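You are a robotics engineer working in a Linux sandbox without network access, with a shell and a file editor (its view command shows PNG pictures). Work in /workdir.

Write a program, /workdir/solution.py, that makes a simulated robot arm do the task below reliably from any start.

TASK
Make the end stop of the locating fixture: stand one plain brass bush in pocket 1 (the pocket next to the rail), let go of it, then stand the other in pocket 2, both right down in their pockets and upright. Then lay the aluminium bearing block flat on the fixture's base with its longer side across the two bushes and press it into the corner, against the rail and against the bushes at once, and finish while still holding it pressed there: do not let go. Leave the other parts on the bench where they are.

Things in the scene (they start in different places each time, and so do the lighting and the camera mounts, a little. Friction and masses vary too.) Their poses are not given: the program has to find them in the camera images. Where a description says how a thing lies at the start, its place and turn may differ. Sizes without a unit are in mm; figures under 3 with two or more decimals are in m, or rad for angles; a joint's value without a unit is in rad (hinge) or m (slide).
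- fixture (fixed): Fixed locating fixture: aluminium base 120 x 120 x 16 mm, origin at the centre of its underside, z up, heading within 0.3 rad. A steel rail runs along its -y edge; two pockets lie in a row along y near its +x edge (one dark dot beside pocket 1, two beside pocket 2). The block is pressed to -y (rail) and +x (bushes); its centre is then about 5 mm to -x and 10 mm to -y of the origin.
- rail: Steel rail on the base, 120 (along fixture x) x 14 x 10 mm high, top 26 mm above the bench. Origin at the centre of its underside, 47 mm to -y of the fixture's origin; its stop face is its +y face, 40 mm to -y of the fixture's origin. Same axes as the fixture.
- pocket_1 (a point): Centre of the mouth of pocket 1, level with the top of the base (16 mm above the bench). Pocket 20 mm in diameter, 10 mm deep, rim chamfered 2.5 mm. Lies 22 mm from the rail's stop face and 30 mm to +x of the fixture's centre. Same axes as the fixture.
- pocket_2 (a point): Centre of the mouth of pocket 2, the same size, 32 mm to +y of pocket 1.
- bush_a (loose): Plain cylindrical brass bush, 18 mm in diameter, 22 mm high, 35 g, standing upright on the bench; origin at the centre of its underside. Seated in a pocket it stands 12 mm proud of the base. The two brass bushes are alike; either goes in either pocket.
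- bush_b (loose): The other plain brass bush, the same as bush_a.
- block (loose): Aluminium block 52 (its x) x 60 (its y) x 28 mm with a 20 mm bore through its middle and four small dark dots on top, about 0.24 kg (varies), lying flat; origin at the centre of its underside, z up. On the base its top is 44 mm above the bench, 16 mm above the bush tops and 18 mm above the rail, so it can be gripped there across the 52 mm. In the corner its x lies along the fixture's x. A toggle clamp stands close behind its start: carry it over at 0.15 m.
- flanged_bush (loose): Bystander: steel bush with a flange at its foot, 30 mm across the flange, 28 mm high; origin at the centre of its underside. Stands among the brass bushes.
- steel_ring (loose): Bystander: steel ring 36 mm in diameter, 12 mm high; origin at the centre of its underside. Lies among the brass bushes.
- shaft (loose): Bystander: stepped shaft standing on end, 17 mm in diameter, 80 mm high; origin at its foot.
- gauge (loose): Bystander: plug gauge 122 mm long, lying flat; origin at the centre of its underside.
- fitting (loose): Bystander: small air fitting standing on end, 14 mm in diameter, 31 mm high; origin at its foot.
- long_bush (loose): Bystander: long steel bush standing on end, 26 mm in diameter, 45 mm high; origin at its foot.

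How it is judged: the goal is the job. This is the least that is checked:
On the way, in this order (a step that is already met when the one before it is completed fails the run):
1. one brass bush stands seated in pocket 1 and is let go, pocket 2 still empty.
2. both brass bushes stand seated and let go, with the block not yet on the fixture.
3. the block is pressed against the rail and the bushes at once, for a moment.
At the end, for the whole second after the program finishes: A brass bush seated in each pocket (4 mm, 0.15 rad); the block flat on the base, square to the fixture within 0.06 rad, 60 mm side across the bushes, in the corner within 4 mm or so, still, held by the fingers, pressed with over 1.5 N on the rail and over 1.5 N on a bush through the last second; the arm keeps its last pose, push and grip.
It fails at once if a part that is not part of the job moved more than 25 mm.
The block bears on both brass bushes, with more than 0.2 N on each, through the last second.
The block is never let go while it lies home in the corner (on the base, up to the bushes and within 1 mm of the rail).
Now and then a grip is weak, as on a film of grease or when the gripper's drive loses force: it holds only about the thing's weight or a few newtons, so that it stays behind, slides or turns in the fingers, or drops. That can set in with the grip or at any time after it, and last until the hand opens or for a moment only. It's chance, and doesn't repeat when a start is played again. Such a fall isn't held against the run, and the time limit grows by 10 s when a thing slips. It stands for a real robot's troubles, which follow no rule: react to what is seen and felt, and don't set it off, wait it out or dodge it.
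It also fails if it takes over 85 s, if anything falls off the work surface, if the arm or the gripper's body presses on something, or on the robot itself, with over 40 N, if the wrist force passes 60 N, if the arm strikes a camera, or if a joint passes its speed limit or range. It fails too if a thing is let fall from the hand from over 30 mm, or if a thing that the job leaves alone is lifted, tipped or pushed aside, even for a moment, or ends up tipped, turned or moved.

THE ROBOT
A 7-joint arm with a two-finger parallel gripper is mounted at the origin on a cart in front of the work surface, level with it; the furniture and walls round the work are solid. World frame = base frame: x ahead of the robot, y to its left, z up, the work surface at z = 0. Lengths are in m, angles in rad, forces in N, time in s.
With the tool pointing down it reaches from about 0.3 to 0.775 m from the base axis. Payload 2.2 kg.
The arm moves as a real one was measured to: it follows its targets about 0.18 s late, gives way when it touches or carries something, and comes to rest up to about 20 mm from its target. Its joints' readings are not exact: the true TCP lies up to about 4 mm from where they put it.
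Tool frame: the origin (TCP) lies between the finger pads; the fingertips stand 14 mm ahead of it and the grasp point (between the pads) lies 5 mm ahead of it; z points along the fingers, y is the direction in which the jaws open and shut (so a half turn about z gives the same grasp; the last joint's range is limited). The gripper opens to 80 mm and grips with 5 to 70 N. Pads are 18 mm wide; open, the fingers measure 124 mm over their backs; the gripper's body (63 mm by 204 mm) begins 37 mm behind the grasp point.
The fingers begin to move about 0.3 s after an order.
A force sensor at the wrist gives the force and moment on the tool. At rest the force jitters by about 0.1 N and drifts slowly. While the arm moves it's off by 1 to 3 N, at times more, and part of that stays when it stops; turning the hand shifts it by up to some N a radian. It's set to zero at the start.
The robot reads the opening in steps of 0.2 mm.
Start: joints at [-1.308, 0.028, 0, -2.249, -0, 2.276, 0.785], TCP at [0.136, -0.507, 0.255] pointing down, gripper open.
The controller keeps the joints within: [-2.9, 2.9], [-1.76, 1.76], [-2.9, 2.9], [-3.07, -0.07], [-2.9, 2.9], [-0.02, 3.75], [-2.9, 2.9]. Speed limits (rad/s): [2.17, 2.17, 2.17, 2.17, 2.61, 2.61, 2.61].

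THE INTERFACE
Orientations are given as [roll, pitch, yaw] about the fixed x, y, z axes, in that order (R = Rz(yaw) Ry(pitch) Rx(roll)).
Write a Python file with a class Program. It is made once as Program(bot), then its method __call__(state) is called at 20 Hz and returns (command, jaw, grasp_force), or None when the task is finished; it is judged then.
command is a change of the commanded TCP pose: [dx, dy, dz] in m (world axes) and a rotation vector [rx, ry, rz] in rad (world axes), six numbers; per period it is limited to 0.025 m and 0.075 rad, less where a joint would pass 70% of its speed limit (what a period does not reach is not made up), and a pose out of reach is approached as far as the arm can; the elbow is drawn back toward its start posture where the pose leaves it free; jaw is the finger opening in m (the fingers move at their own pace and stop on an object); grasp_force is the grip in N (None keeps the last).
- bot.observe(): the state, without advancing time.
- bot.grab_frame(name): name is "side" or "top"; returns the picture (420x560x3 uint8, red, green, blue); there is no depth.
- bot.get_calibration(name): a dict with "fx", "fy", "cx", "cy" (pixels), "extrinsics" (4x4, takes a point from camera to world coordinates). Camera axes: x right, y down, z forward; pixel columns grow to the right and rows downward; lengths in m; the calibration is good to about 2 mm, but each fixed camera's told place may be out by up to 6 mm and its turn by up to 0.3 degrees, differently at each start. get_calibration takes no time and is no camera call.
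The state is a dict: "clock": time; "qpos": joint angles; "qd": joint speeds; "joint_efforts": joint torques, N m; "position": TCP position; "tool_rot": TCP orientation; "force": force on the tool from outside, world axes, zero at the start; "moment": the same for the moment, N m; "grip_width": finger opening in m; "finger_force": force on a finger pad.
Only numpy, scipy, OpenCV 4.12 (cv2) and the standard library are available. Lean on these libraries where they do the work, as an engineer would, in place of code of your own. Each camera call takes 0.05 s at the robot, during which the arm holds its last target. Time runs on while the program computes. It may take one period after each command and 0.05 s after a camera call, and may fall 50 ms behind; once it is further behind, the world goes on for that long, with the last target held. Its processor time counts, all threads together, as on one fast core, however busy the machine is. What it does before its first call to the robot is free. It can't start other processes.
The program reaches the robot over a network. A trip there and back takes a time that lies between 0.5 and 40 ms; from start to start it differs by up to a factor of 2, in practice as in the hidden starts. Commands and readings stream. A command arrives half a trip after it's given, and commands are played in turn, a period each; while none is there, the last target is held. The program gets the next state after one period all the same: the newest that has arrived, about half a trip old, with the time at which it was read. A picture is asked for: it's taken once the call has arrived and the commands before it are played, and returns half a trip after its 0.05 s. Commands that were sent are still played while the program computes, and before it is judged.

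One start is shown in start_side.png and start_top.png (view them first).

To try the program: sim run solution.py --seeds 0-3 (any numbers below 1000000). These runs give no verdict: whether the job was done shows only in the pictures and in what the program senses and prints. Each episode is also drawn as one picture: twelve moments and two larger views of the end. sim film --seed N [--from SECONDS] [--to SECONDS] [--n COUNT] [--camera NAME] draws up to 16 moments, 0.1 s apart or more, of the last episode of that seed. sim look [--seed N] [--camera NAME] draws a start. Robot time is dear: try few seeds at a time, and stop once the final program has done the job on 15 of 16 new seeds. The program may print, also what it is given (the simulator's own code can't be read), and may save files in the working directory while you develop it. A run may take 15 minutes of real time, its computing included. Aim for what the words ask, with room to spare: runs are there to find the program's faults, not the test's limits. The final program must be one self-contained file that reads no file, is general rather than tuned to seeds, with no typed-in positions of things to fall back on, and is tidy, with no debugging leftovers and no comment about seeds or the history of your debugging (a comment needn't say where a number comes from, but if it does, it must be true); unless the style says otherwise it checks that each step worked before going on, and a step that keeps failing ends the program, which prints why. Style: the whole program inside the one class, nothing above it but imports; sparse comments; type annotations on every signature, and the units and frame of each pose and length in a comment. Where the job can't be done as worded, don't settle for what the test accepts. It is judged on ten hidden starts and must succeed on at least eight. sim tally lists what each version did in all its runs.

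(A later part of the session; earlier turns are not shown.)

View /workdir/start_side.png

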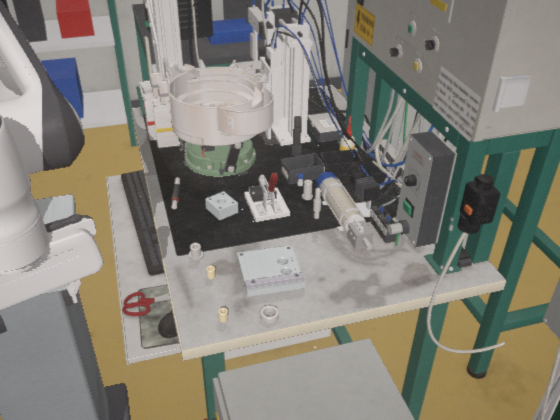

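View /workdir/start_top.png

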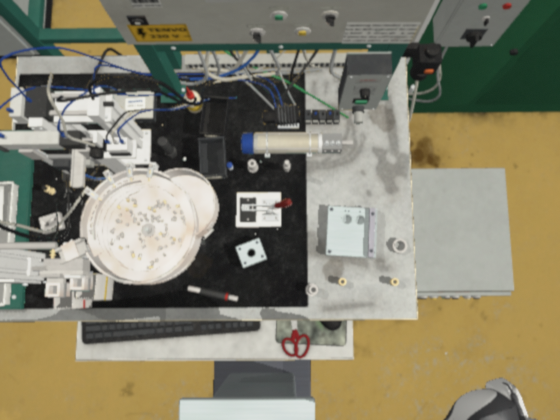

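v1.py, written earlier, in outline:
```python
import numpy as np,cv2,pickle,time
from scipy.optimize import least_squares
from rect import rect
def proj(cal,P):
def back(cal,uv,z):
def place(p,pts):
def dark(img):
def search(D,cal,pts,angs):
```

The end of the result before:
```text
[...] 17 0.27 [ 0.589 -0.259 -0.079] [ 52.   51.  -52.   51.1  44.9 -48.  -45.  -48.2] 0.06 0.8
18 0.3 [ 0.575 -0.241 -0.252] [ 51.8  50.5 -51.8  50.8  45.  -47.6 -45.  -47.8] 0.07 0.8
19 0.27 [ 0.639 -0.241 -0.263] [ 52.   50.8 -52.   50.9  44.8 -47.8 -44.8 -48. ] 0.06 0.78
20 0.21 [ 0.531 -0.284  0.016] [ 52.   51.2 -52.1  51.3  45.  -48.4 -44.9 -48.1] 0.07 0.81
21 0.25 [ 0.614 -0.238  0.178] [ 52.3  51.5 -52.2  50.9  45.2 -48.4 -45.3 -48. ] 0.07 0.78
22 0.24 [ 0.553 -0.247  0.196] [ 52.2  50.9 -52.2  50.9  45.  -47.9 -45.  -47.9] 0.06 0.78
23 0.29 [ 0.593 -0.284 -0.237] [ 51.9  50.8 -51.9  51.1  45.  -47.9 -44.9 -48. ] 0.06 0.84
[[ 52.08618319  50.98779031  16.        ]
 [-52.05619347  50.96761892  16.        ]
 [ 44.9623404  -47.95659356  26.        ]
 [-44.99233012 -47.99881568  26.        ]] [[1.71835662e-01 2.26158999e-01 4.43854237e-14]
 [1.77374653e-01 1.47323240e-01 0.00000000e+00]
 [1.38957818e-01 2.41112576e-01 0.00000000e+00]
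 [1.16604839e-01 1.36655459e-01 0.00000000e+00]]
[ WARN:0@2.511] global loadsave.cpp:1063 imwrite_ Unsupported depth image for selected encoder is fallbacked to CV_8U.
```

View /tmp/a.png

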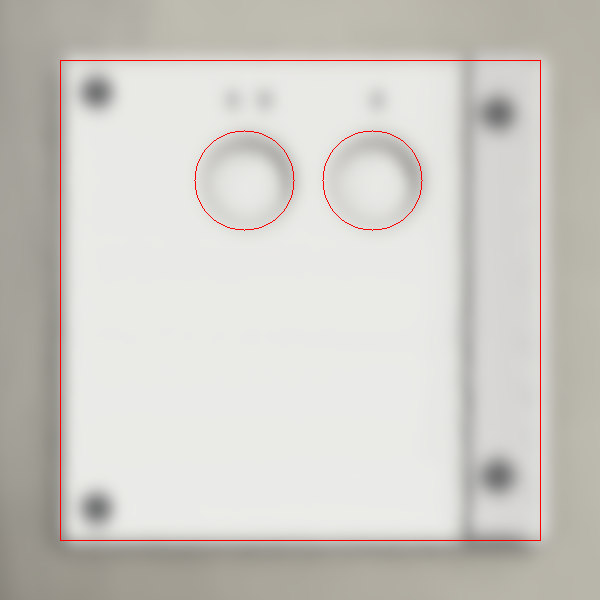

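```bash
cd /workdir; cat > v2.py <<'E'
from v1 import *
F=np.array([[.052,.052,.016],[-.052,.052,.016],[.045,-.047,.026],[-.045,-.047,.026]])
B=np.array([[a*.018,b*.022,.028] for a in(1,-1) for b in (1,-1)])
R=[];ims=[];crops=[]
for s in range(24):
    d=pickle.load(open(f'data/seed{s}.pkl','rb'));out=[]
    for cam in('top','side'):
      img=np.mean(d[cam],0).astype('f');cal=d[cam+'_cal']
      for M,angs in((F,np.arange(-.34,.35,.03)),(B,np.arange(-1.57,1.57,.06))):
        b=search(dark(img),cal,M,angs)
        sp=np.array([spot(img,uv) for uv in proj(cal,place(b[1:],M))])
        W=np.array([back(cal,x[:2],z) for x,z in zip(sp,M[:,2])])
        p=least_squares(lambda p:(place(p,M)-W).ravel(),b[1:]).x
        L=place([0,0,-p[2]],W-[p[0],p[1],0]);out+=[round(float(b[0])**.25,2),p.round(3),round(abs(L-M).max()*1e3,1)]
        if M is B and cam=='top':R.append(L)
    print(s,*out)
    ims.append(d['side'][0][170:350,160:360,::-1])
print(np.median(R,0)*1e3)
cv2.imwrite('/tmp/a.png',cv2.resize(np.vstack([np.hstack(ims[i:i+6]) for i in range(0,24,6)]),None,fx=1.6,fy=1.6,interpolation=cv2.INTER_CUBIC))
E
python3 v2.py
```

View /tmp/a.png

```text
0 0.32 [ 0.554 -0.281 -0.292] 0.1 0.3 [ 0.289 -0.122  1.27 ] 28.6 0.32 [ 0.547 -0.281 -0.294] 0.3 0.33 [0.546 0.256 1.116] 1312.1
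1 0.29 [ 0.595 -0.205  0.267] 0.3 0.29 [ 0.277 -0.105  1.213] 13.9 0.27 [ 0.601 -0.219  0.264] 0.9 0.41 [ 0.818 -0.219 -1.74 ] 41.0
2 0.32 [ 0.616 -0.263 -0.247] 0.3 0.31 [ 0.286 -0.109  1.112] 23.7 0.29 [ 0.615 -0.256 -0.242] 0.7 0.3 [ 0.787 -0.188 -0.776] 18.4
3 0.35 [ 0.578 -0.23   0.051] 0.4 0.32 [ 0.284 -0.131  1.339] 29.5 0.3 [ 0.579 -0.23   0.048] 1.1 0.39 [ 0.818 -0.211 -1.605] 44.6
4 0.31 [ 0.596 -0.26  -0.255] 0.4 0.3 [ 0.274 -0.112  1.3  ] 10.1 0.29 [ 0.599 -0.266 -0.251] 0.3 0.33 [ 0.808 -0.217 -1.556] 45.4
5 0.33 [ 0.632 -0.228 -0.13 ] 0.3 0.3 [ 0.282 -0.123  1.302] 27.9 0.32 [ 0.632 -0.223 -0.128] 0.8 0.44 [ 0.811 -0.208 -0.856] 40.2
6 0.28 [ 0.593 -0.318 -0.074] 0.5 0.25 [ 0.271 -0.107  0.107] 36.6 0.36 [ 0.597 -0.31  -0.076] 0.5 0.28 [ 0.803 -0.199  0.013] 46.6
7 0.32 [ 0.583 -0.243 -0.135] 0.2 0.3 [ 0.274 -0.103  0.762] 30.4 0.3 [ 0.577 -0.24  -0.138] 0.4 0.26 [ 0.809 -0.206 -1.603] 48.1
8 0.33 [ 0.582 -0.197  0.169] 0.2 0.31 [ 0.26  -0.112  0.724] 29.3 0.3 [ 0.583 -0.204  0.173] 0.5 0.31 [ 0.816 -0.221 -1.696] 38.8
9 0.33 [ 0.588 -0.302 -0.078] 0.2 0.31 [ 0.296 -0.11   0.268] 33.0 0.31 [ 0.576 -0.302 -0.071] 0.4 0.32 [ 0.806 -0.208 -1.72 ] 48.1
10 0.29 [ 0.571 -0.294 -0.21 ] 0.3 0.28 [ 0.277 -0.111  1.288] 9.5 0.24 [ 0.571 -0.288 -0.211] 0.7 0.27 [ 0.817 -0.183  0.74 ] 27.9
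11 0.34 [ 0.554 -0.188 -0.282] 0.2 0.29 [ 0.277 -0.107  0.777] 34.1 0.27 [ 0.564 -0.181 -0.273] 0.2 0.22 [ 0.81  -0.195 -0.35 ] 43.2
12 0.29 [ 0.59  -0.203 -0.195] 0.4 0.32 [ 0.284 -0.12   1.359] 28.4 0.32 [ 0.584 -0.204 -0.187] 0.4 0.43 [ 0.805 -0.209 -1.611] 50.0
13 0.31 [ 0.578 -0.239  0.096] 0.2 0.27 [ 0.29  -0.124  1.294] 27.2 0.31 [ 0.572 -0.239  0.094] 0.4 0.38 [ 0.806 -0.235 -1.032] 23.7
14 0.31 [ 0.577 -0.229 -0.181] 0.4 0.3 [ 0.281 -0.121  1.263] 27.5 0.33 [ 0.575 -0.24  -0.178] 0.5 0.37 [ 0.808 -0.219 -1.711] 45.6
15 0.27 [ 0.571 -0.23  -0.275] 0.2 0.23 [ 0.282 -0.098  0.739] 31.1 0.32 [ 0.569 -0.235 -0.273] 1.1 0.43 [ 0.804 -0.19  -2.341] 60.3
16 0.32 [ 0.602 -0.245 -0.091] 0.4 0.3 [ 0.264 -0.106  0.084] 35.2 0.35 [ 0.606 -0.244 -0.088] 0.4 0.4 [ 0.823 -0.227 -0.814] 34.0
17 0.32 [ 0.589 -0.26  -0.079] 0.1 0.27 [ 0.424 -0.018  0.149] 0.2 0.35 [ 0.589 -0.268 -0.078] 0.4 0.4 [ 0.81  -0.22  -1.024] 41.8
18 0.33 [ 0.575 -0.242 -0.252] 0.5 0.32 [ 0.284 -0.121  1.322] 27.5 0.31 [ 0.573 -0.239 -0.251] 0.5 0.38 [ 0.82  -0.177 -2.493] 25.2
19 0.32 [ 0.639 -0.242 -0.263] 0.2 0.26 [ 0.274 -0.093  0.133] 31.9 0.34 [ 0.636 -0.249 -0.258] 0.4 0.4 [ 0.816 -0.228 -0.764] 31.4
20 0.25 [ 0.531 -0.285  0.016] 0.3 0.28 [ 0.286 -0.101  0.601] 23.2 0.32 [ 0.533 -0.284  0.018] 0.5 0.38 [ 0.831 -0.201 -1.096] 19.7
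21 0.28 [ 0.614 -0.239  0.179] 0.3 0.29 [ 0.274 -0.118  0.239] 33.6 0.29 [ 0.601 -0.251  0.182] 0.9 0.44 [ 0.81  -0.215 -1.619] 37.8
22 0.3 [ 0.553 -0.248  0.196] 0.2 0.29 [ 0.27  -0.124  0.243] 33.2 0.28 [ 0.553 -0.243  0.199] 0.4 0.29 [ 0.808 -0.211 -1.232] 39.8
23 0.32 [ 0.592 -0.285 -0.237] 0.2 0.3 [ 0.277 -0.116  1.315] 9.4 0.32 [ 0.588 -0.283 -0.23 ] 0.4 0.35 [ 0.809 -0.192  0.821] 21.2
[[  4.4784607   20.8575357   28.        ]
 [ 22.91835327  -6.87939366  28.        ]
 [-13.14785349  19.3924715   28.        ]
 [-20.93200837 -22.67167156  28.        ]]
```

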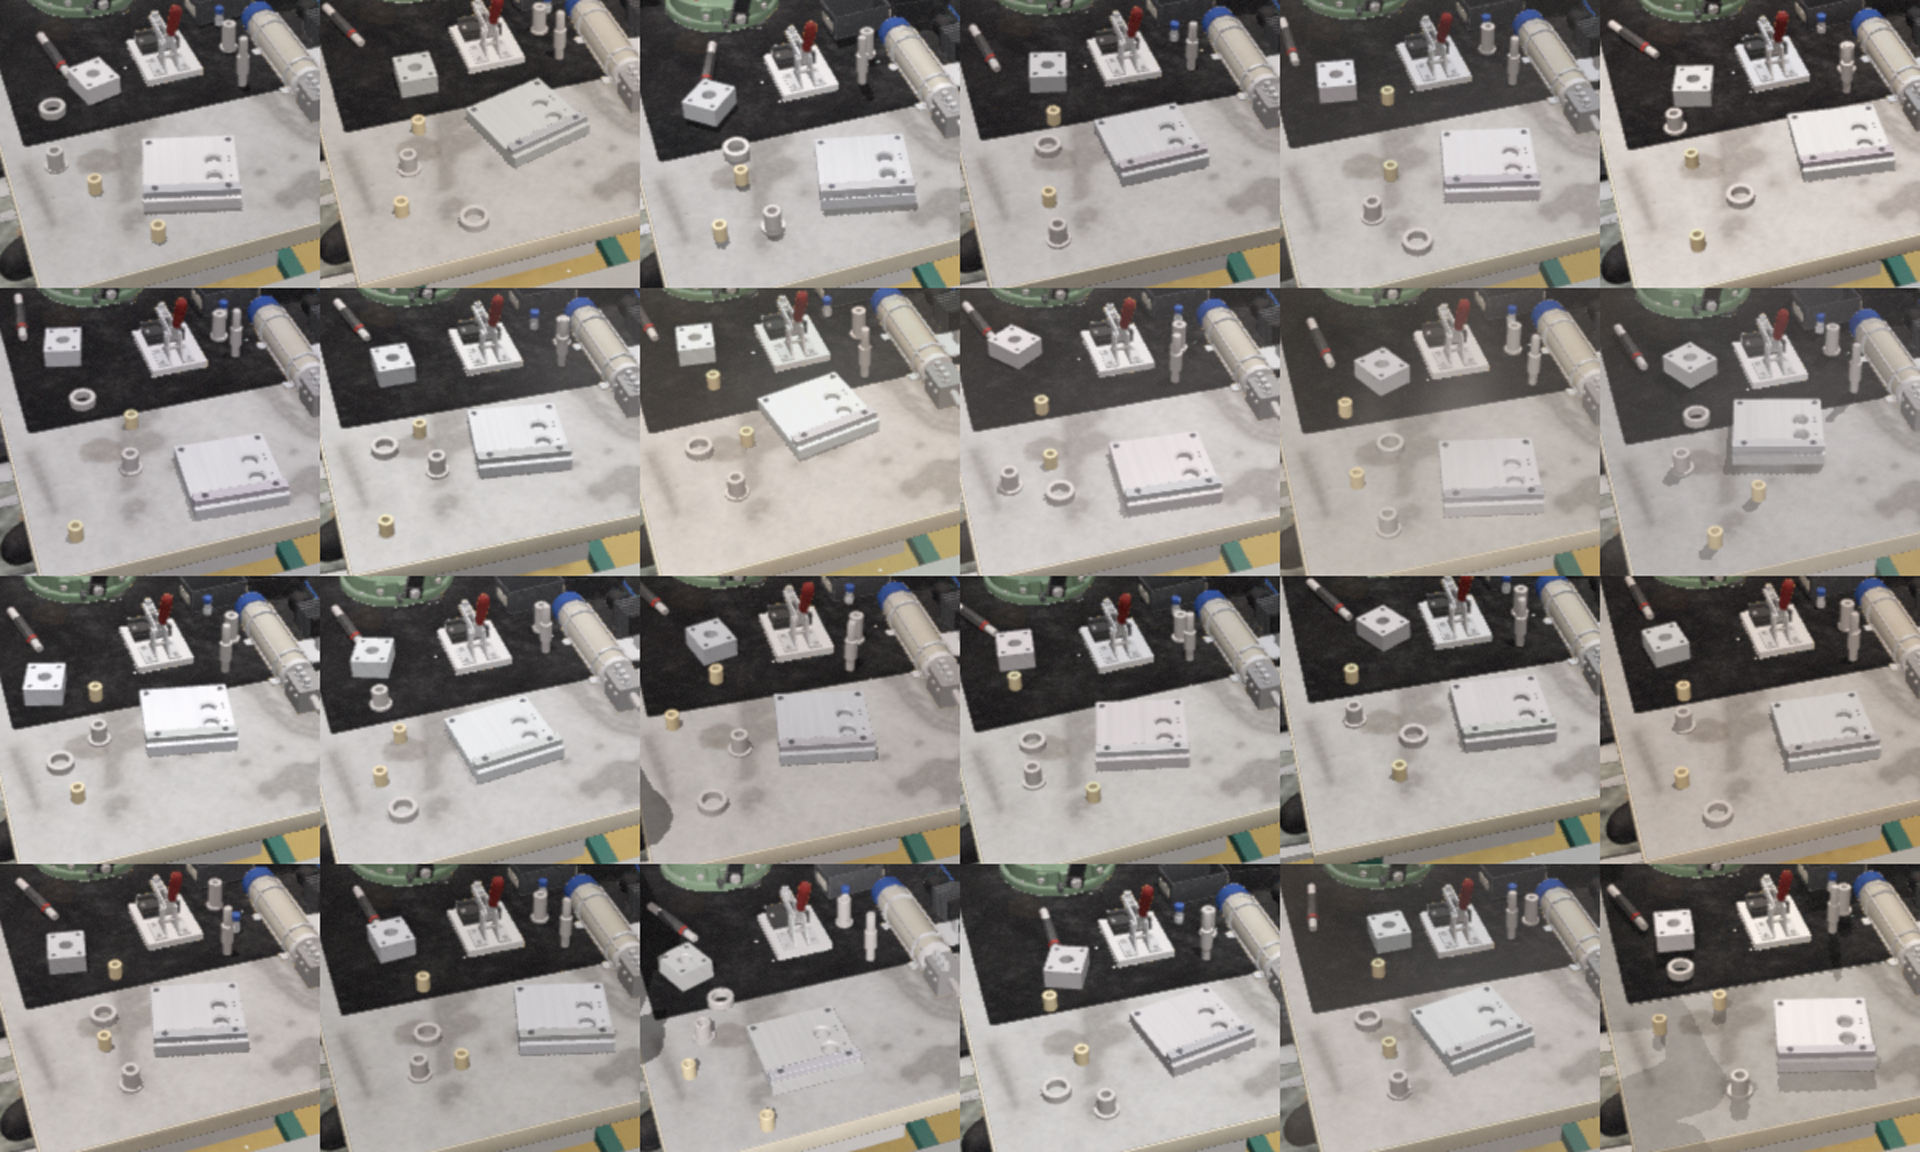

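```bash
cd /workdir; cat > exp1.py <<'E'
import numpy as np, pickle
from scipy.spatial.transform import Rotation as Rot
class Program:
    def __init__(self, bot):
        self.bot=bot;self.s=bot.observe();self.p=self.s['position'].copy();self.R=Rot.from_euler('xyz',self.s['tool_rot']);self.jaw=.08
        self.log=[];self.ims=[];self.g=self.run()
    def step(self,p,R=None):
        R=self.R if R is None else R
        c=np.r_[p-self.p,(R*self.R.inv()).as_rotvec()];self.p=np.array(p);self.R=R
        yield c
    def move(self,p,yaw,T):
        p0=self.p.copy();y0=self.yaw;n=int(T*20)
        for i in range(1,n+1):
            u=i/n;u=u*u*(3-2*u);self.yaw=y0+(yaw-y0)*u
            yield from self.step(p0+(np.array(p)-p0)*u,Rot.from_euler('xyz',[np.pi,0,self.yaw]))
    def wait(self,T):
        for i in range(int(T*20)):yield np.zeros(6)
    def snap(self):self.ims.append((self.s,self.bot.grab_frame('top'),self.bot.grab_frame('side')))
    def run(self):
        self.yaw=-1.308;h=np.pi/2;self.jaw=0
        yield from self.move([.53,-.27,.12],h,3.2);yield from self.wait(1.5);self.snap()
        yield from self.move([.53,-.27,.07],h,.8);yield from self.wait(1);self.snap()
        for ax in range(3):
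            e=np.eye(3)[ax]
            for sg in(1,-1):
                for i in range(40):yield from self.step(self.p+e*sg*.0005)
                yield from self.wait(.5)
        for i in range(200):
            yield from self.step(self.p+[0,0,-.0007])
            if self.s['force'][2]>15:break
        yield from self.wait(1);self.snap()
        for ax in range(2):
            e=np.eye(3)[ax]
            for sg in(1,-1):
                for i in range(25):yield from self.step(self.p+e*sg*.0007)
        yield from self.move(self.p+[0,0,.06],h,1);self.jaw=.08;yield from self.wait(1.5);self.snap()
    def __call__(self,s):
        self.s=s;c=next(self.g,None)
        self.log.append((s,self.p.copy(),self.R.as_rotvec()))
        if c is None:
            pickle.dump((self.log,self.ims),open('data/exp1.pkl','wb'));return None
        return c,self.jaw,40
E
time sim run exp1.py --seeds 0; ls pics
cat > pl.py <<'E'
import numpy as np,cv2
def plot(t,rows,fn,W=1600,H=170):
    out=[]
    for name,Y in rows:
        Y=np.array(Y).reshape(len(t),-1);im=np.full((H,W,3),255,np.uint8);lo,hi=Y.min(),Y.max()+1e-9
        X=(t-t[0])/(t[-1]-t[0])*(W-70)+60
        for s in range(int(t[0])+1,int(t[-1])+1):
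            x=int((s-t[0])/(t[-1]-t[0])*(W-70)+60);cv2.line(im,(x,0),(x,H),(225,)*3);cv2.putText(im,str(s),(x,H-2),0,.35,(0,0,0))
        for v in np.linspace(lo,hi,5).tolist()+([0] if lo<0<hi else []):
            y=int(H-12-(v-lo)/(hi-lo)*(H-24));cv2.line(im,(60,y),(W,y),(225,)*3 if v else (150,)*3);cv2.putText(im,'%.4g'%v,(0,y+3),0,.38,(0,0,0))
        for y,c in zip(Y.T,[(0,0,255),(0,160,0),(255,0,0),(0,0,0)]):
            cv2.polylines(im,[np.c_[X,H-12-(y-lo)/(hi-lo)*(H-24)].astype('i')],False,c,1,cv2.LINE_AA)
        cv2.putText(im,name,(70,14),0,.5,(0,0,0));im[-1]=0;out.append(im)
    cv2.imwrite(fn,np.vstack(out))
E
python3 -c "
from pl import *;import pickle
from scipy.spatial.transform import Rotation as Rot
L,I=pickle.load(open('data/exp1.pkl','rb'));g=lambda k:np.array([l[0][k] for l in L]);t=g('clock');P=g('position')*1e3;C=np.array([l[1] for l in L])*1e3
E=(Rot.from_euler('xyz',g('tool_rot'))*Rot.from_rotvec([l[2] for l in L]).inv()).as_rotvec()
k=t>3.6
plot(t[k],[('x',np.c_[P[k,0],C[k,0]]),('y',np.c_[P[k,1],C[k,1]]),('z',np.c_[P[k,2],C[k,2]]),('err',(P-C)[k]),('rot',E[k]),('F',g('force')[k]),('M',g('moment')[k]),('w',g('grip_width')[k])],'/tmp/a.png')
cv2.imwrite('/tmp/b.png',np.vstack([np.hstack([i[1],i[2]]) for i in I[1:]])[...,::-1])
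"
```

View /tmp/a.png

View /tmp/b.png

```text
seed 0: ran (36.43 s)
  peaks (forces smoothed over 0.04 s; joint_speed as a share of its limit): {'wrist_N': 24.83, 'joint_speed': 0.34}
seed 0 drawn, picture: /workdir/pics/film_27_0.png
1 run
film_27_0.png

real	0m34.943s
user	0m0.028s
sys	0m0.011s
```

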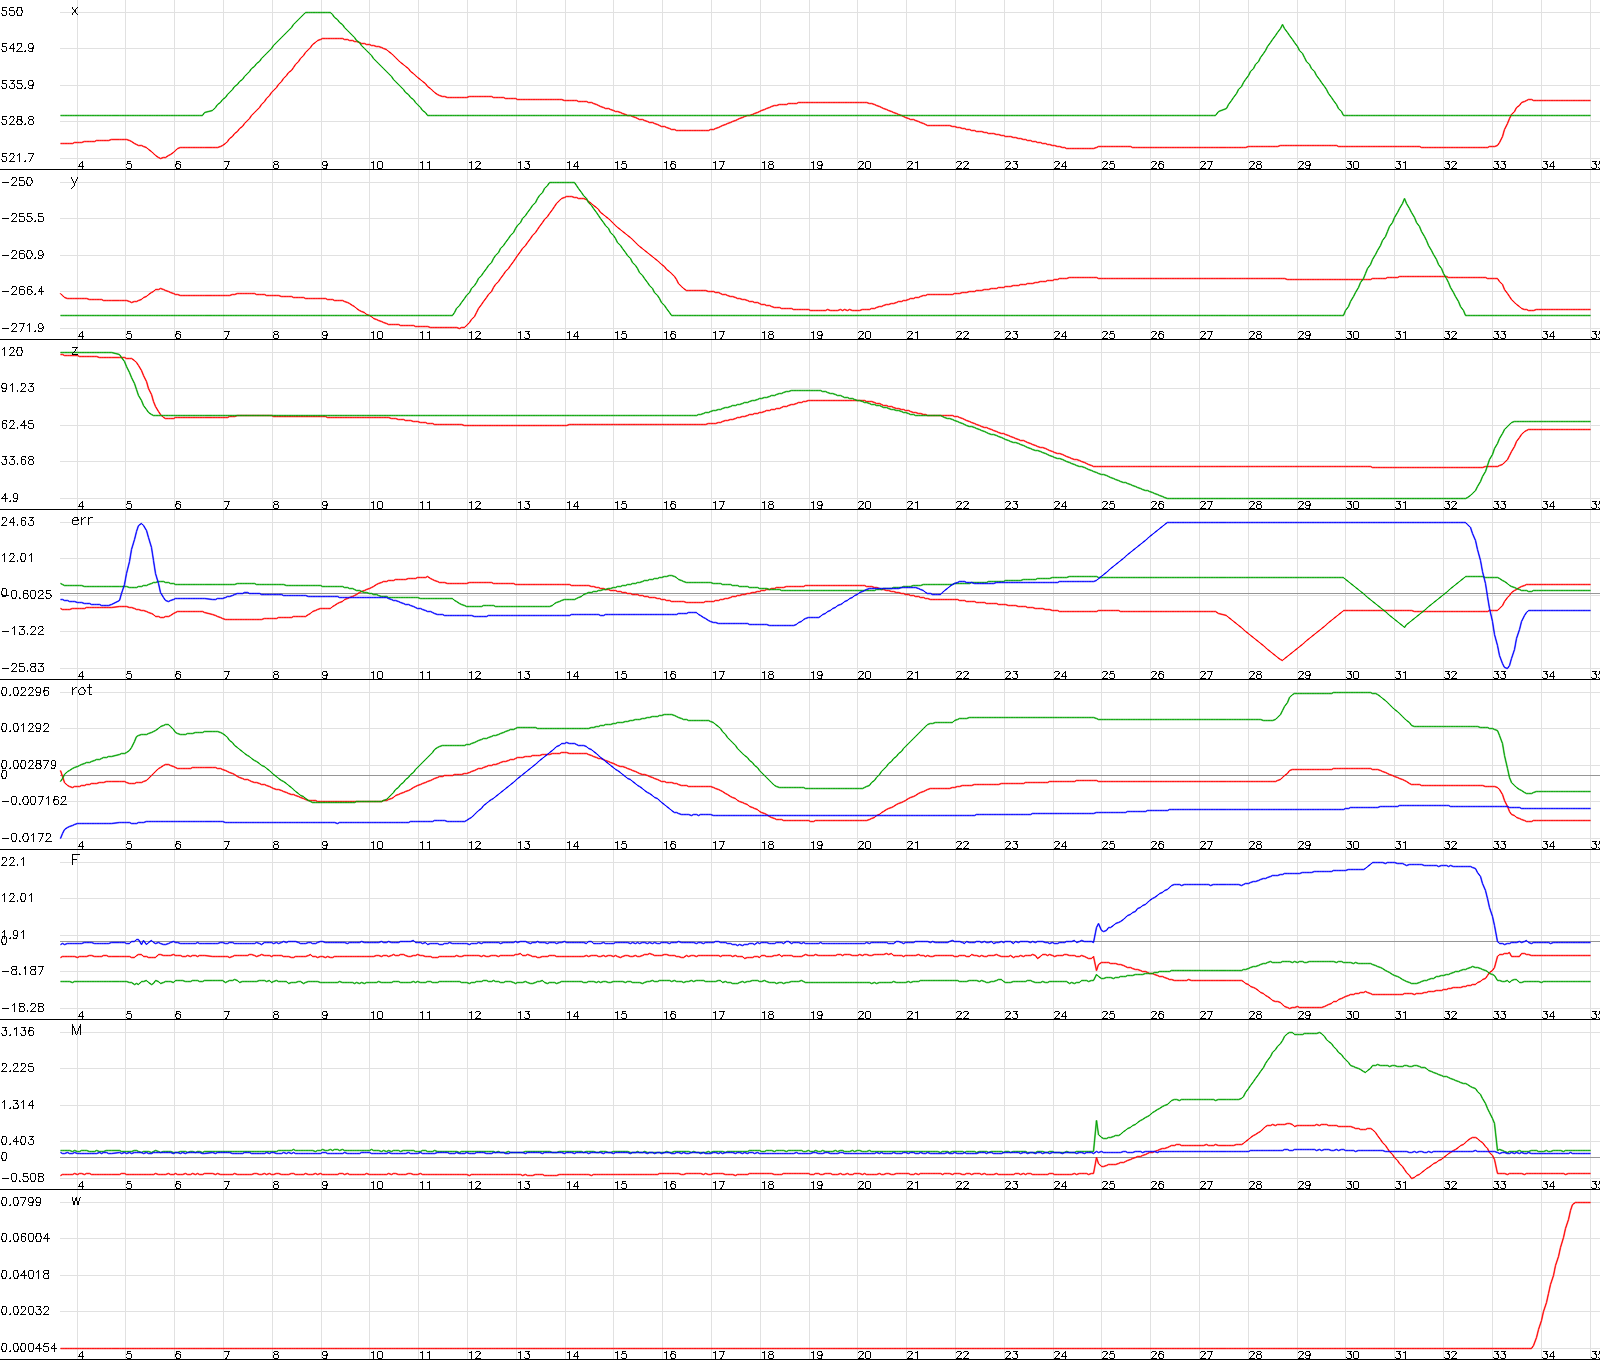

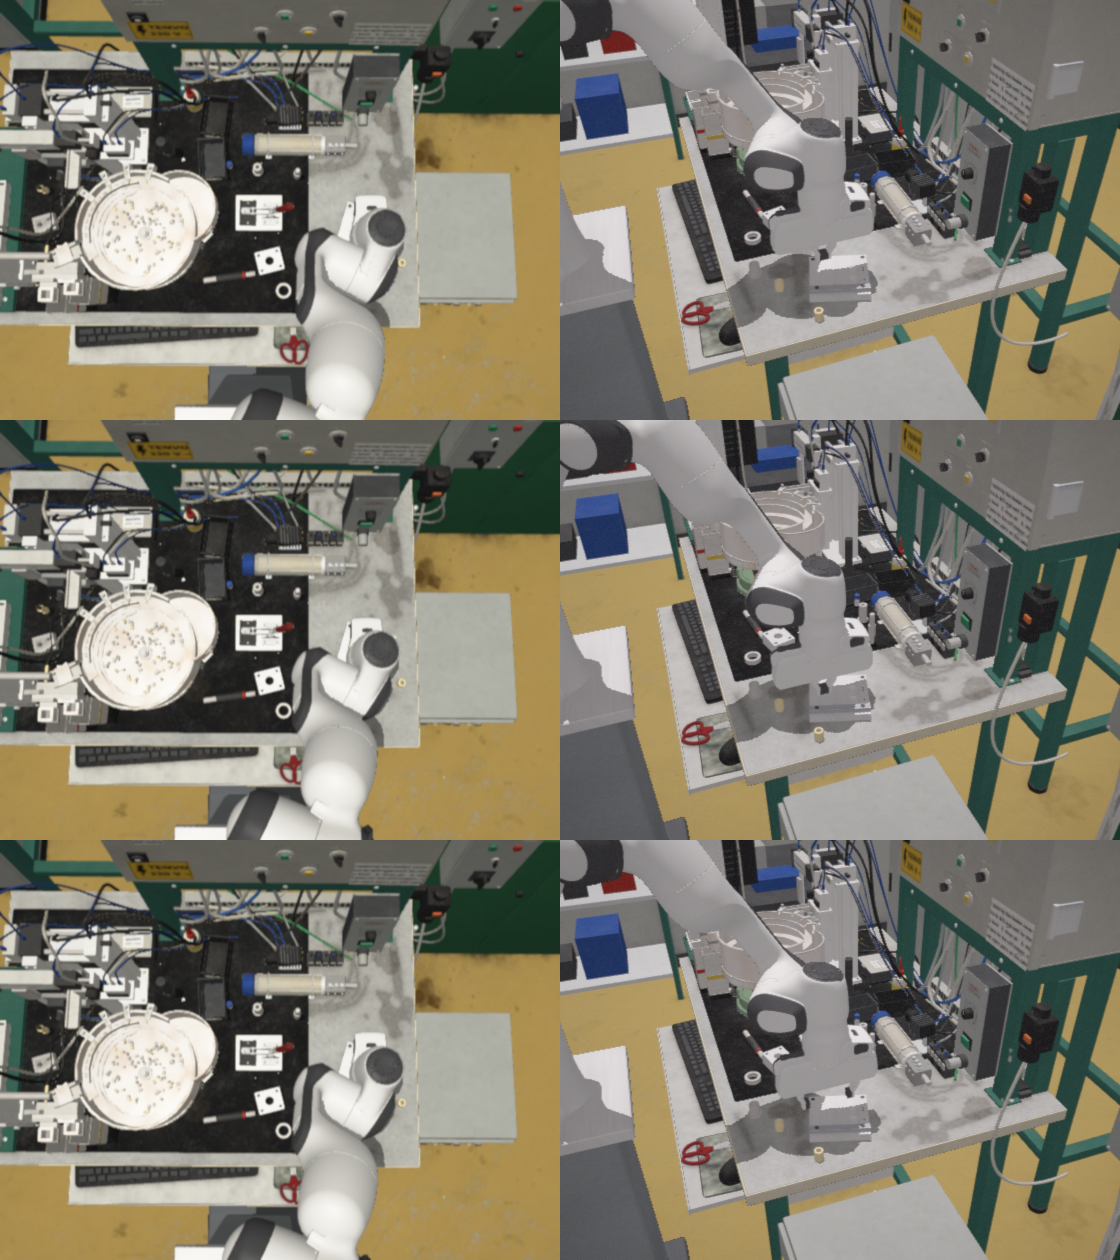

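```bash
cd /workdir; cat > kin.py <<'E'
import numpy as np
A=[0,0,0,.0825,-.0825,0,.088];D=[.333,0,.316,0,.384,0,0];AL=np.array([0,-1,1,1,-1,1,1])*np.pi/2
def fk(q,tcp=None):
    T=np.eye(4);Z=[];O=[]
    for a,d,al,t in zip(A,D,AL,q):
        ca,sa,c,s=np.cos(al),np.sin(al),np.cos(t),np.sin(t)
        T=T@np.array([[c,-s,0,a],[s*ca,c*ca,-sa,-sa*d],[s*sa,c*sa,ca,ca*d],[0,0,0,1]]);Z.append(T[:3,2]);O.append(T[:3,3])
    Z=np.array(Z);O=np.array(O)
    p=O[-1]+Z[-1]*.2104 if tcp is None else tcp
    return T,np.vstack([np.cross(Z,p-O).T,Z.T])
E
python3 -c "
from pl import *;import pickle;from kin import *
from scipy.spatial.transform import Rotation as Rot
L,I=pickle.load(open('data/exp1.pkl','rb'));g=lambda k:np.array([l[0][k] for l in L]);t=g('clock');P=g('position');C=np.array([l[1] for l in L]);Q=g('qpos')
for i in (0,100,400):T,J=fk(Q[i]);print(T[:3,:3].T@(P[i]-T[:3,3]),Q[i].round(3))
print(np.diff(t)[:20])
RC=Rot.from_rotvec([l[2] for l in L]);n=4
U=np.c_[C[:-n]-P[n:],(RC[:-n]*Rot.from_euler('xyz',g('tool_rot')[n:]).inv()).as_rotvec()];Q=Q[n:];t=t[n:];P=P[n:]
Kq=np.array([40,30,50,25,35,25,10]);Kx=np.array([400,400,400,15,15,15])
TA=[];DQ=[]
for u,q,p in zip(U,Q,P):
  J=fk(q,p)[1];dq=np.linalg.pinv(J)@u;DQ.append(dq);TA.append(Kq*dq+J.T@(Kx*u))
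TA=np.array(TA);k=(t>3.6)&(t<24.5);V=np.gradient(Q,t,axis=0);E=g('joint_efforts')[n:]
plot(t[k],[('j%d tau, 30*vel, effort'%(j+1),np.c_[TA[k,j],np.clip(V[k,j]*30,-1.5,1.5),E[k,j]-E[k,j].mean()]) for j in range(7)],'/tmp/a.png',H=190)
"
```

View /tmp/a.png

```text
[-3.89195306e-16 -3.62085404e-16  2.05600000e-01] [-1.308  0.028  0.    -2.253 -0.     2.277  0.785]
[ 3.95633253e-16 -6.54295009e-17  2.05600000e-01] [-0.63   0.45   0.159 -2.068 -0.125  2.503 -1.158]
[ 3.73249335e-16 -1.70993580e-16  2.05600000e-01] [-4.680e-01  5.270e-01  1.000e-03 -2.045e+00 -1.900e-02  2.579e+00
 -1.225e+00]
[0.05 0.05 0.05 0.05 0.05 0.05 0.05 0.05 0.05 0.05 0.05 0.05 0.05 0.05
 0.05 0.05 0.05 0.05 0.05 0.05]
```

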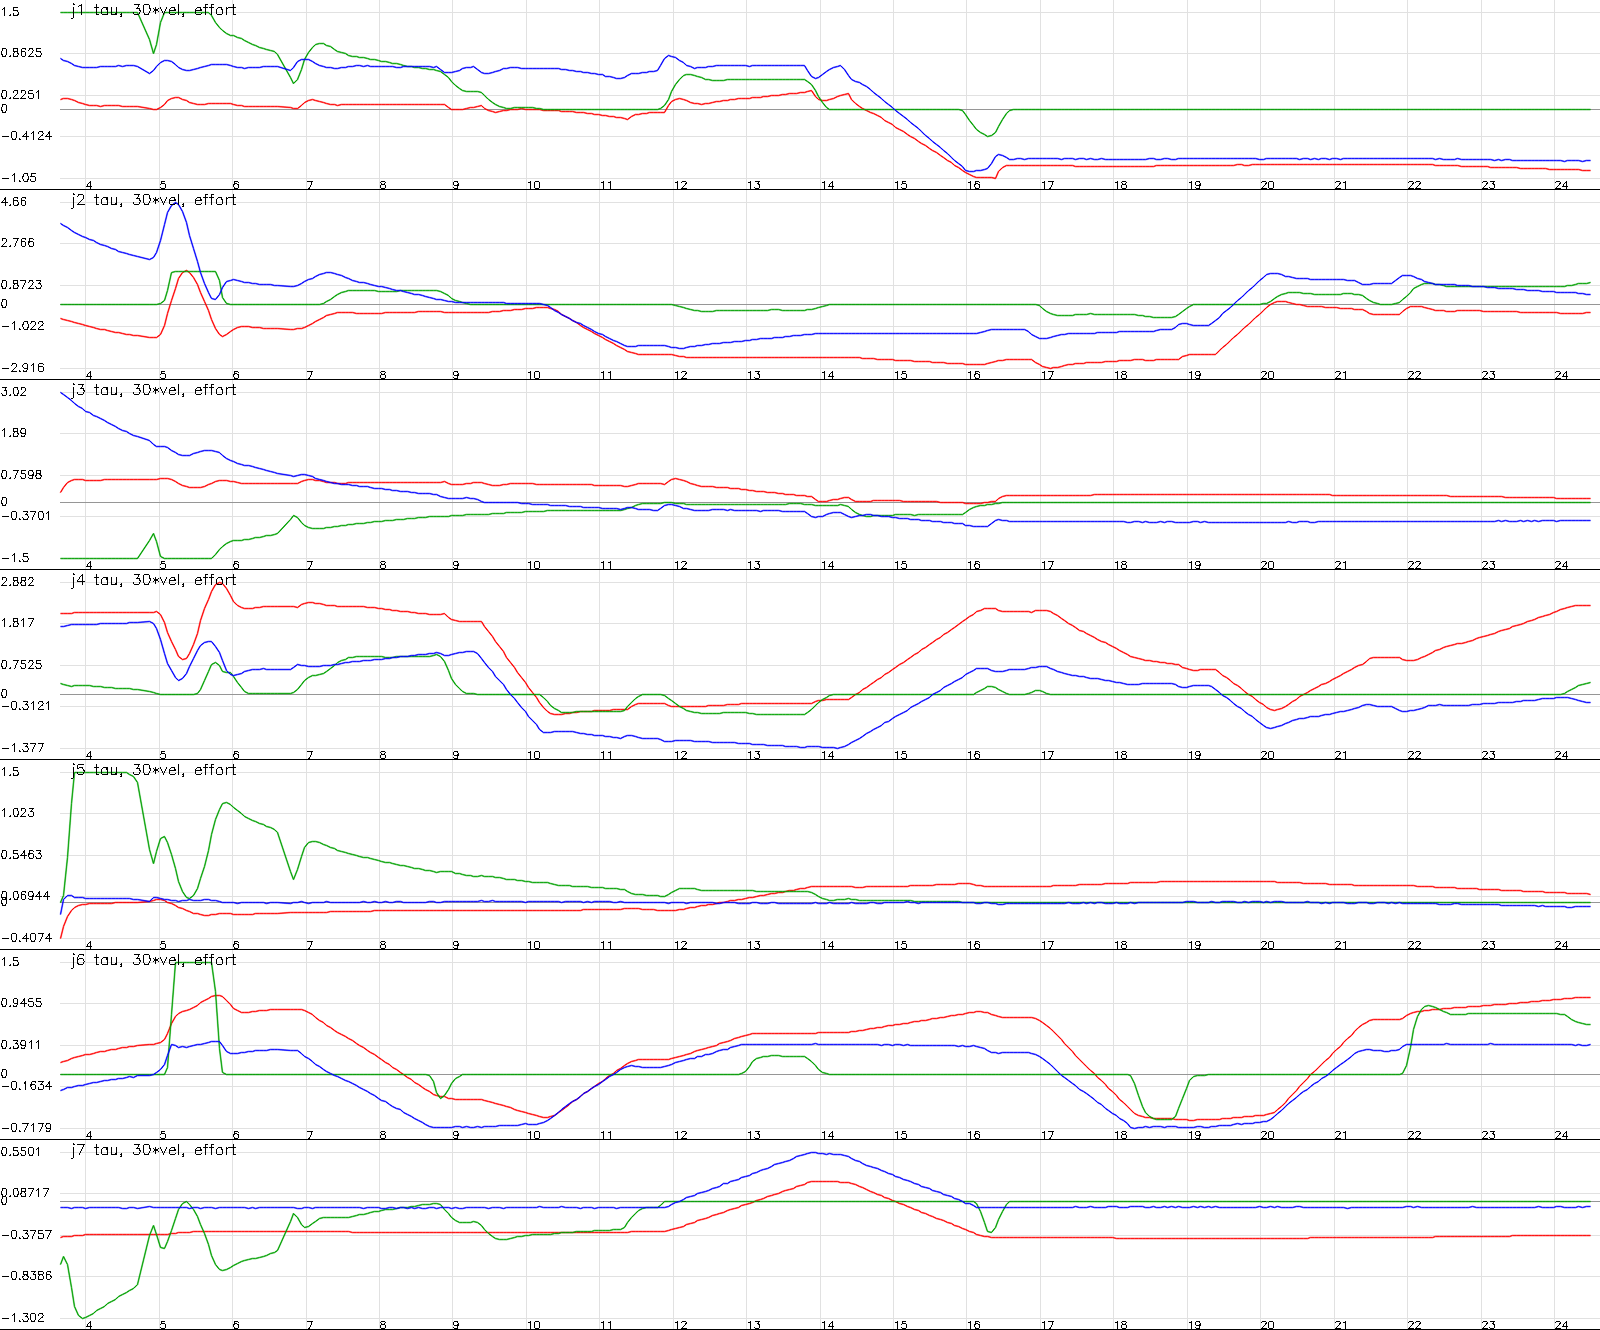

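```bash
cd /workdir; cat > v3.py <<'E'
from v1 import *
d=pickle.load(open('data/seed9.pkl','rb'))
def crop(cam,u0,v0,w,h,k):
    im=cv2.resize(d[cam][0][v0:v0+h,u0:u0+w,::-1],None,fx=k,fy=k,interpolation=cv2.INTER_CUBIC)
    for u in range(u0,u0+w,20):cv2.putText(im,str(u),((u-u0)*k,12),0,.45,(0,255,255));cv2.line(im,((u-u0)*k+k//2,0),((u-u0)*k+k//2,h*k),(0,200,200),1)
    for v in range(v0,v0+h,20):cv2.putText(im,str(v),(0,(v-v0)*k),0,.45,(0,255,255));cv2.line(im,(0,(v-v0)*k+k//2),(w*k,(v-v0)*k+k//2),(0,200,200),1)
    return im
cv2.imwrite('/tmp/a.png',crop('top',80,60,340,240,5));cv2.imwrite('/tmp/b.png',crop('side',140,40,320,240,5))
E
python3 v3.py
```

View /tmp/a.png

View /tmp/b.png

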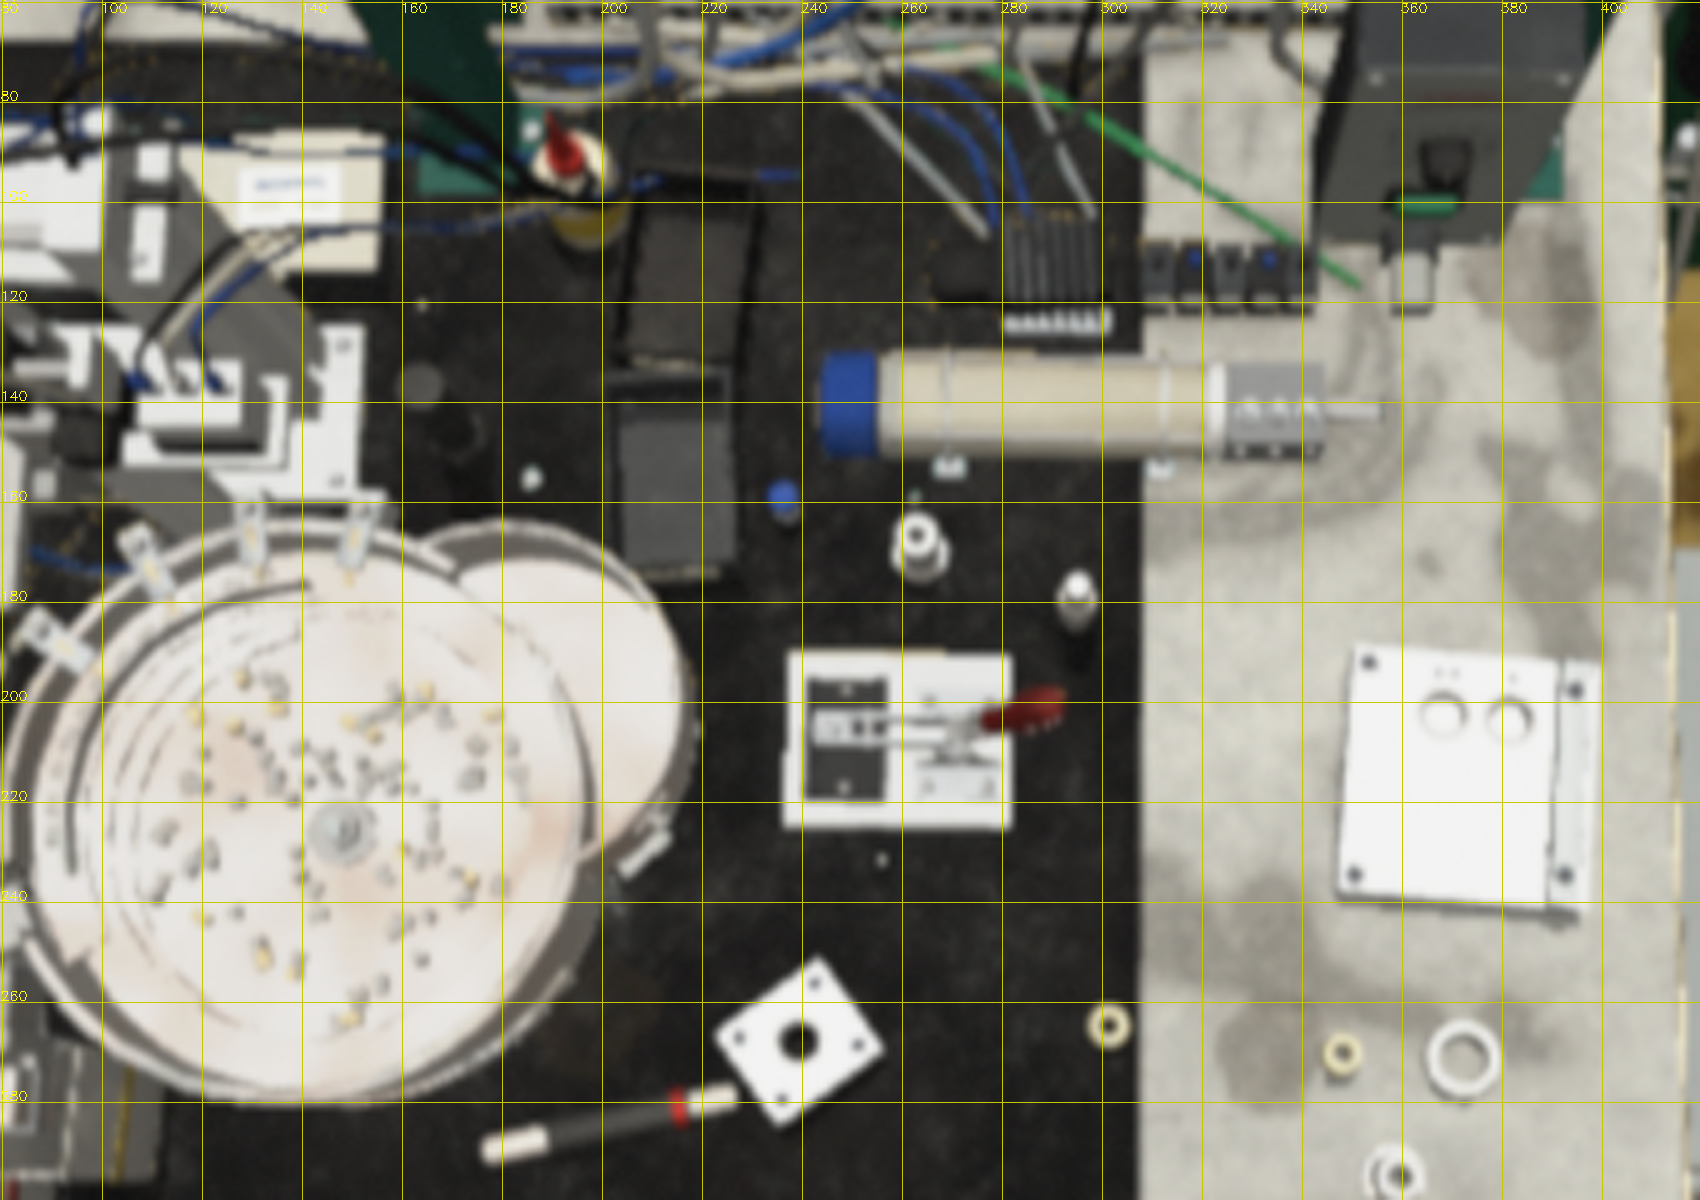

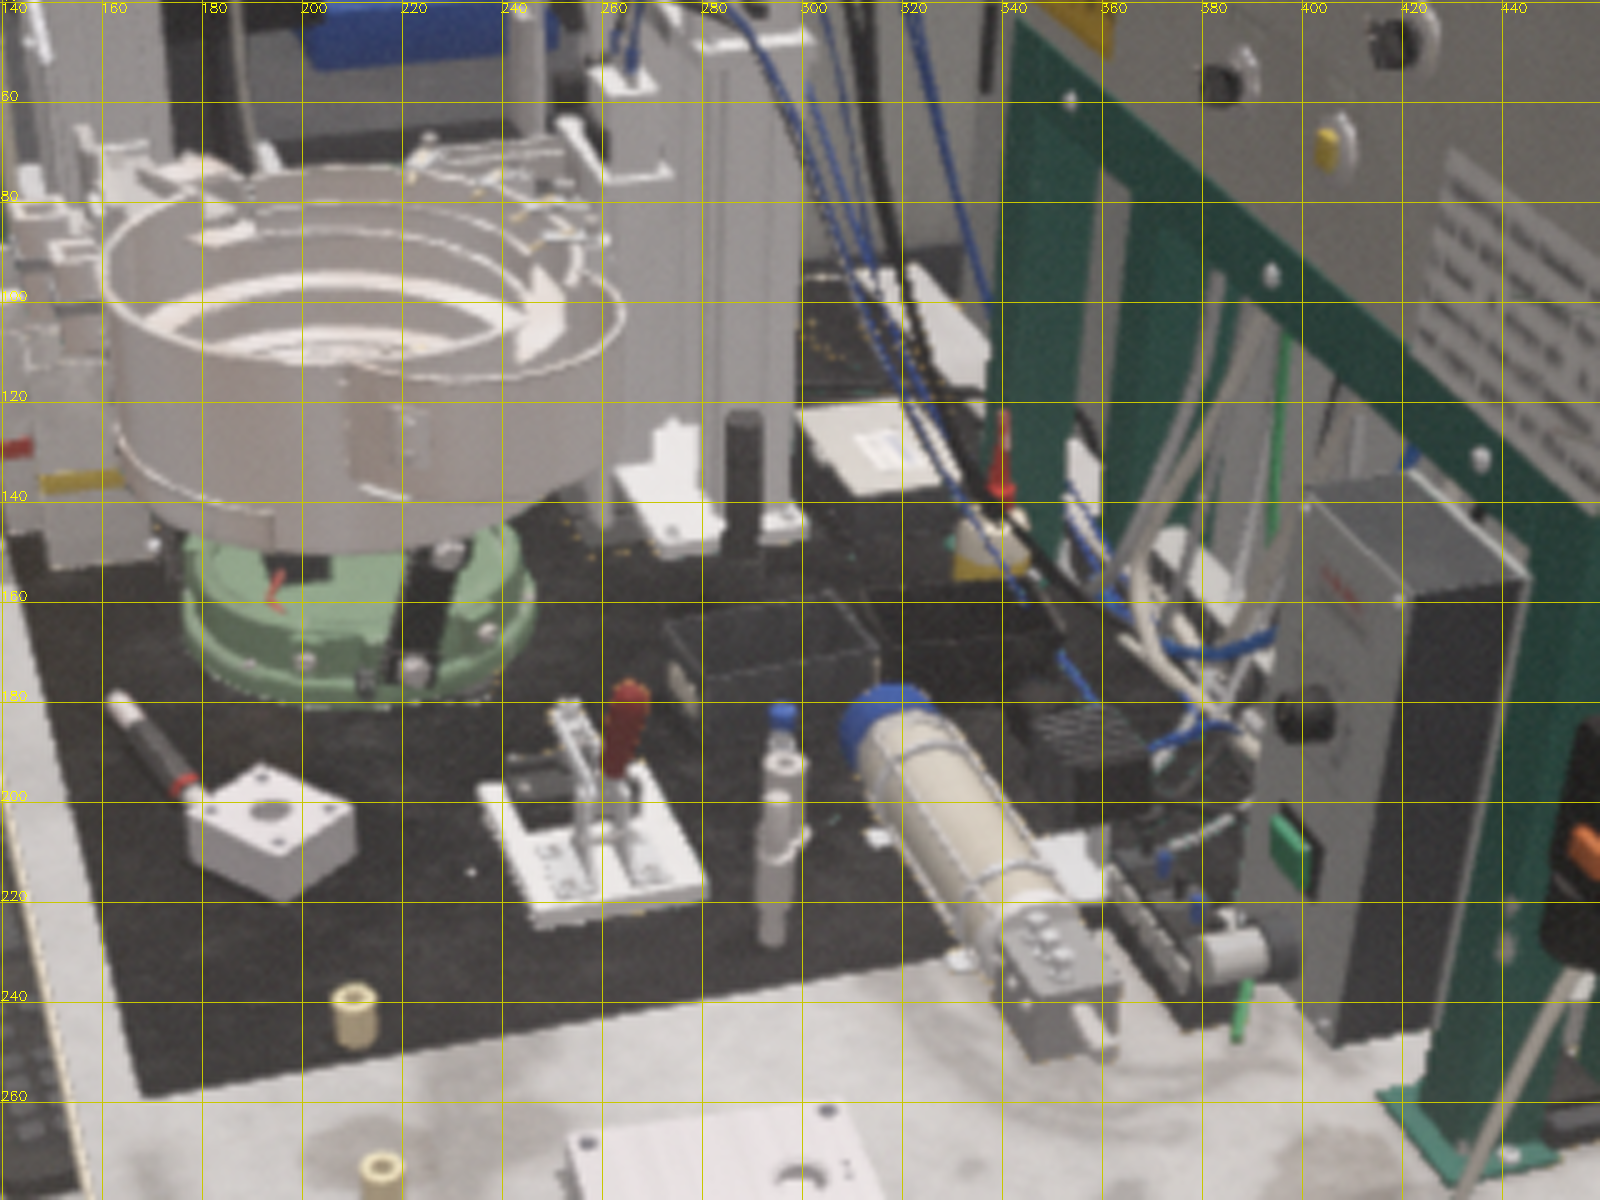

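```bash
cd /workdir; cat > v4.py <<'E'
from v1 import *
d=pickle.load(open('data/seed9.pkl','rb'))
def tri(n,a,b):
    r=least_squares(lambda P:np.r_[proj(d['top_cal'],P)-a,proj(d['side_cal'],P)-b],[.5,0,0]);print(n,r.x.round(3),r.fun.round(1))
tri('fixture screw',(353,192),(305,261.5))
tri('handle tip',(290,199),(266,177))
tri('clamp arm',(244,204.5),(253,180.5))
tri('clamp plate',(281,224),(246,222))
tri('shaft top',(295,176.5),(295,199))
tri('cyl block top',(343,147),(345,238))
tri('cyl knob',(341,141),(351,232))
tri('cyl top strap',(312,140),(343,213))
tri('bowl joint',(196,231),(210,113))
tri('bowl lobe',(216,200),(246,114))
tri('bowl near',(140,278),(160,97))
E
python3 v4.py
```

```text
fixture screw [ 0.638 -0.252  0.015] [-0.6  2.9  2.5 -0.5]
handle tip [ 0.597 -0.099  0.142] [-0.6  3.2  3.1 -0.6]
clamp arm [0.596 0.008 0.069] [-0.5  2.9  3.  -0.5]
clamp plate [ 0.556 -0.078  0.014] [-0.6  3.5  3.4 -0.5]
shaft top [ 0.662 -0.11   0.08 ] [-0.6  2.8  2.8 -0.6]
cyl block top [ 0.741 -0.226  0.038] [-1.   4.1  3.7 -0.9]
cyl knob [ 0.755 -0.22   0.047] [-0.9  3.4  3.1 -0.8]
cyl top strap [ 0.761 -0.151  0.049] [-0.4  1.7  1.6 -0.4]
bowl joint [0.517 0.094 0.217] [-0.4  2.9  3.3 -0.5]
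bowl lobe [0.586 0.053 0.224] [-0.   0.3  0.3 -0.1]
bowl near [0.419 0.202 0.223] [-0.4  3.6  4.3 -0.4]
```

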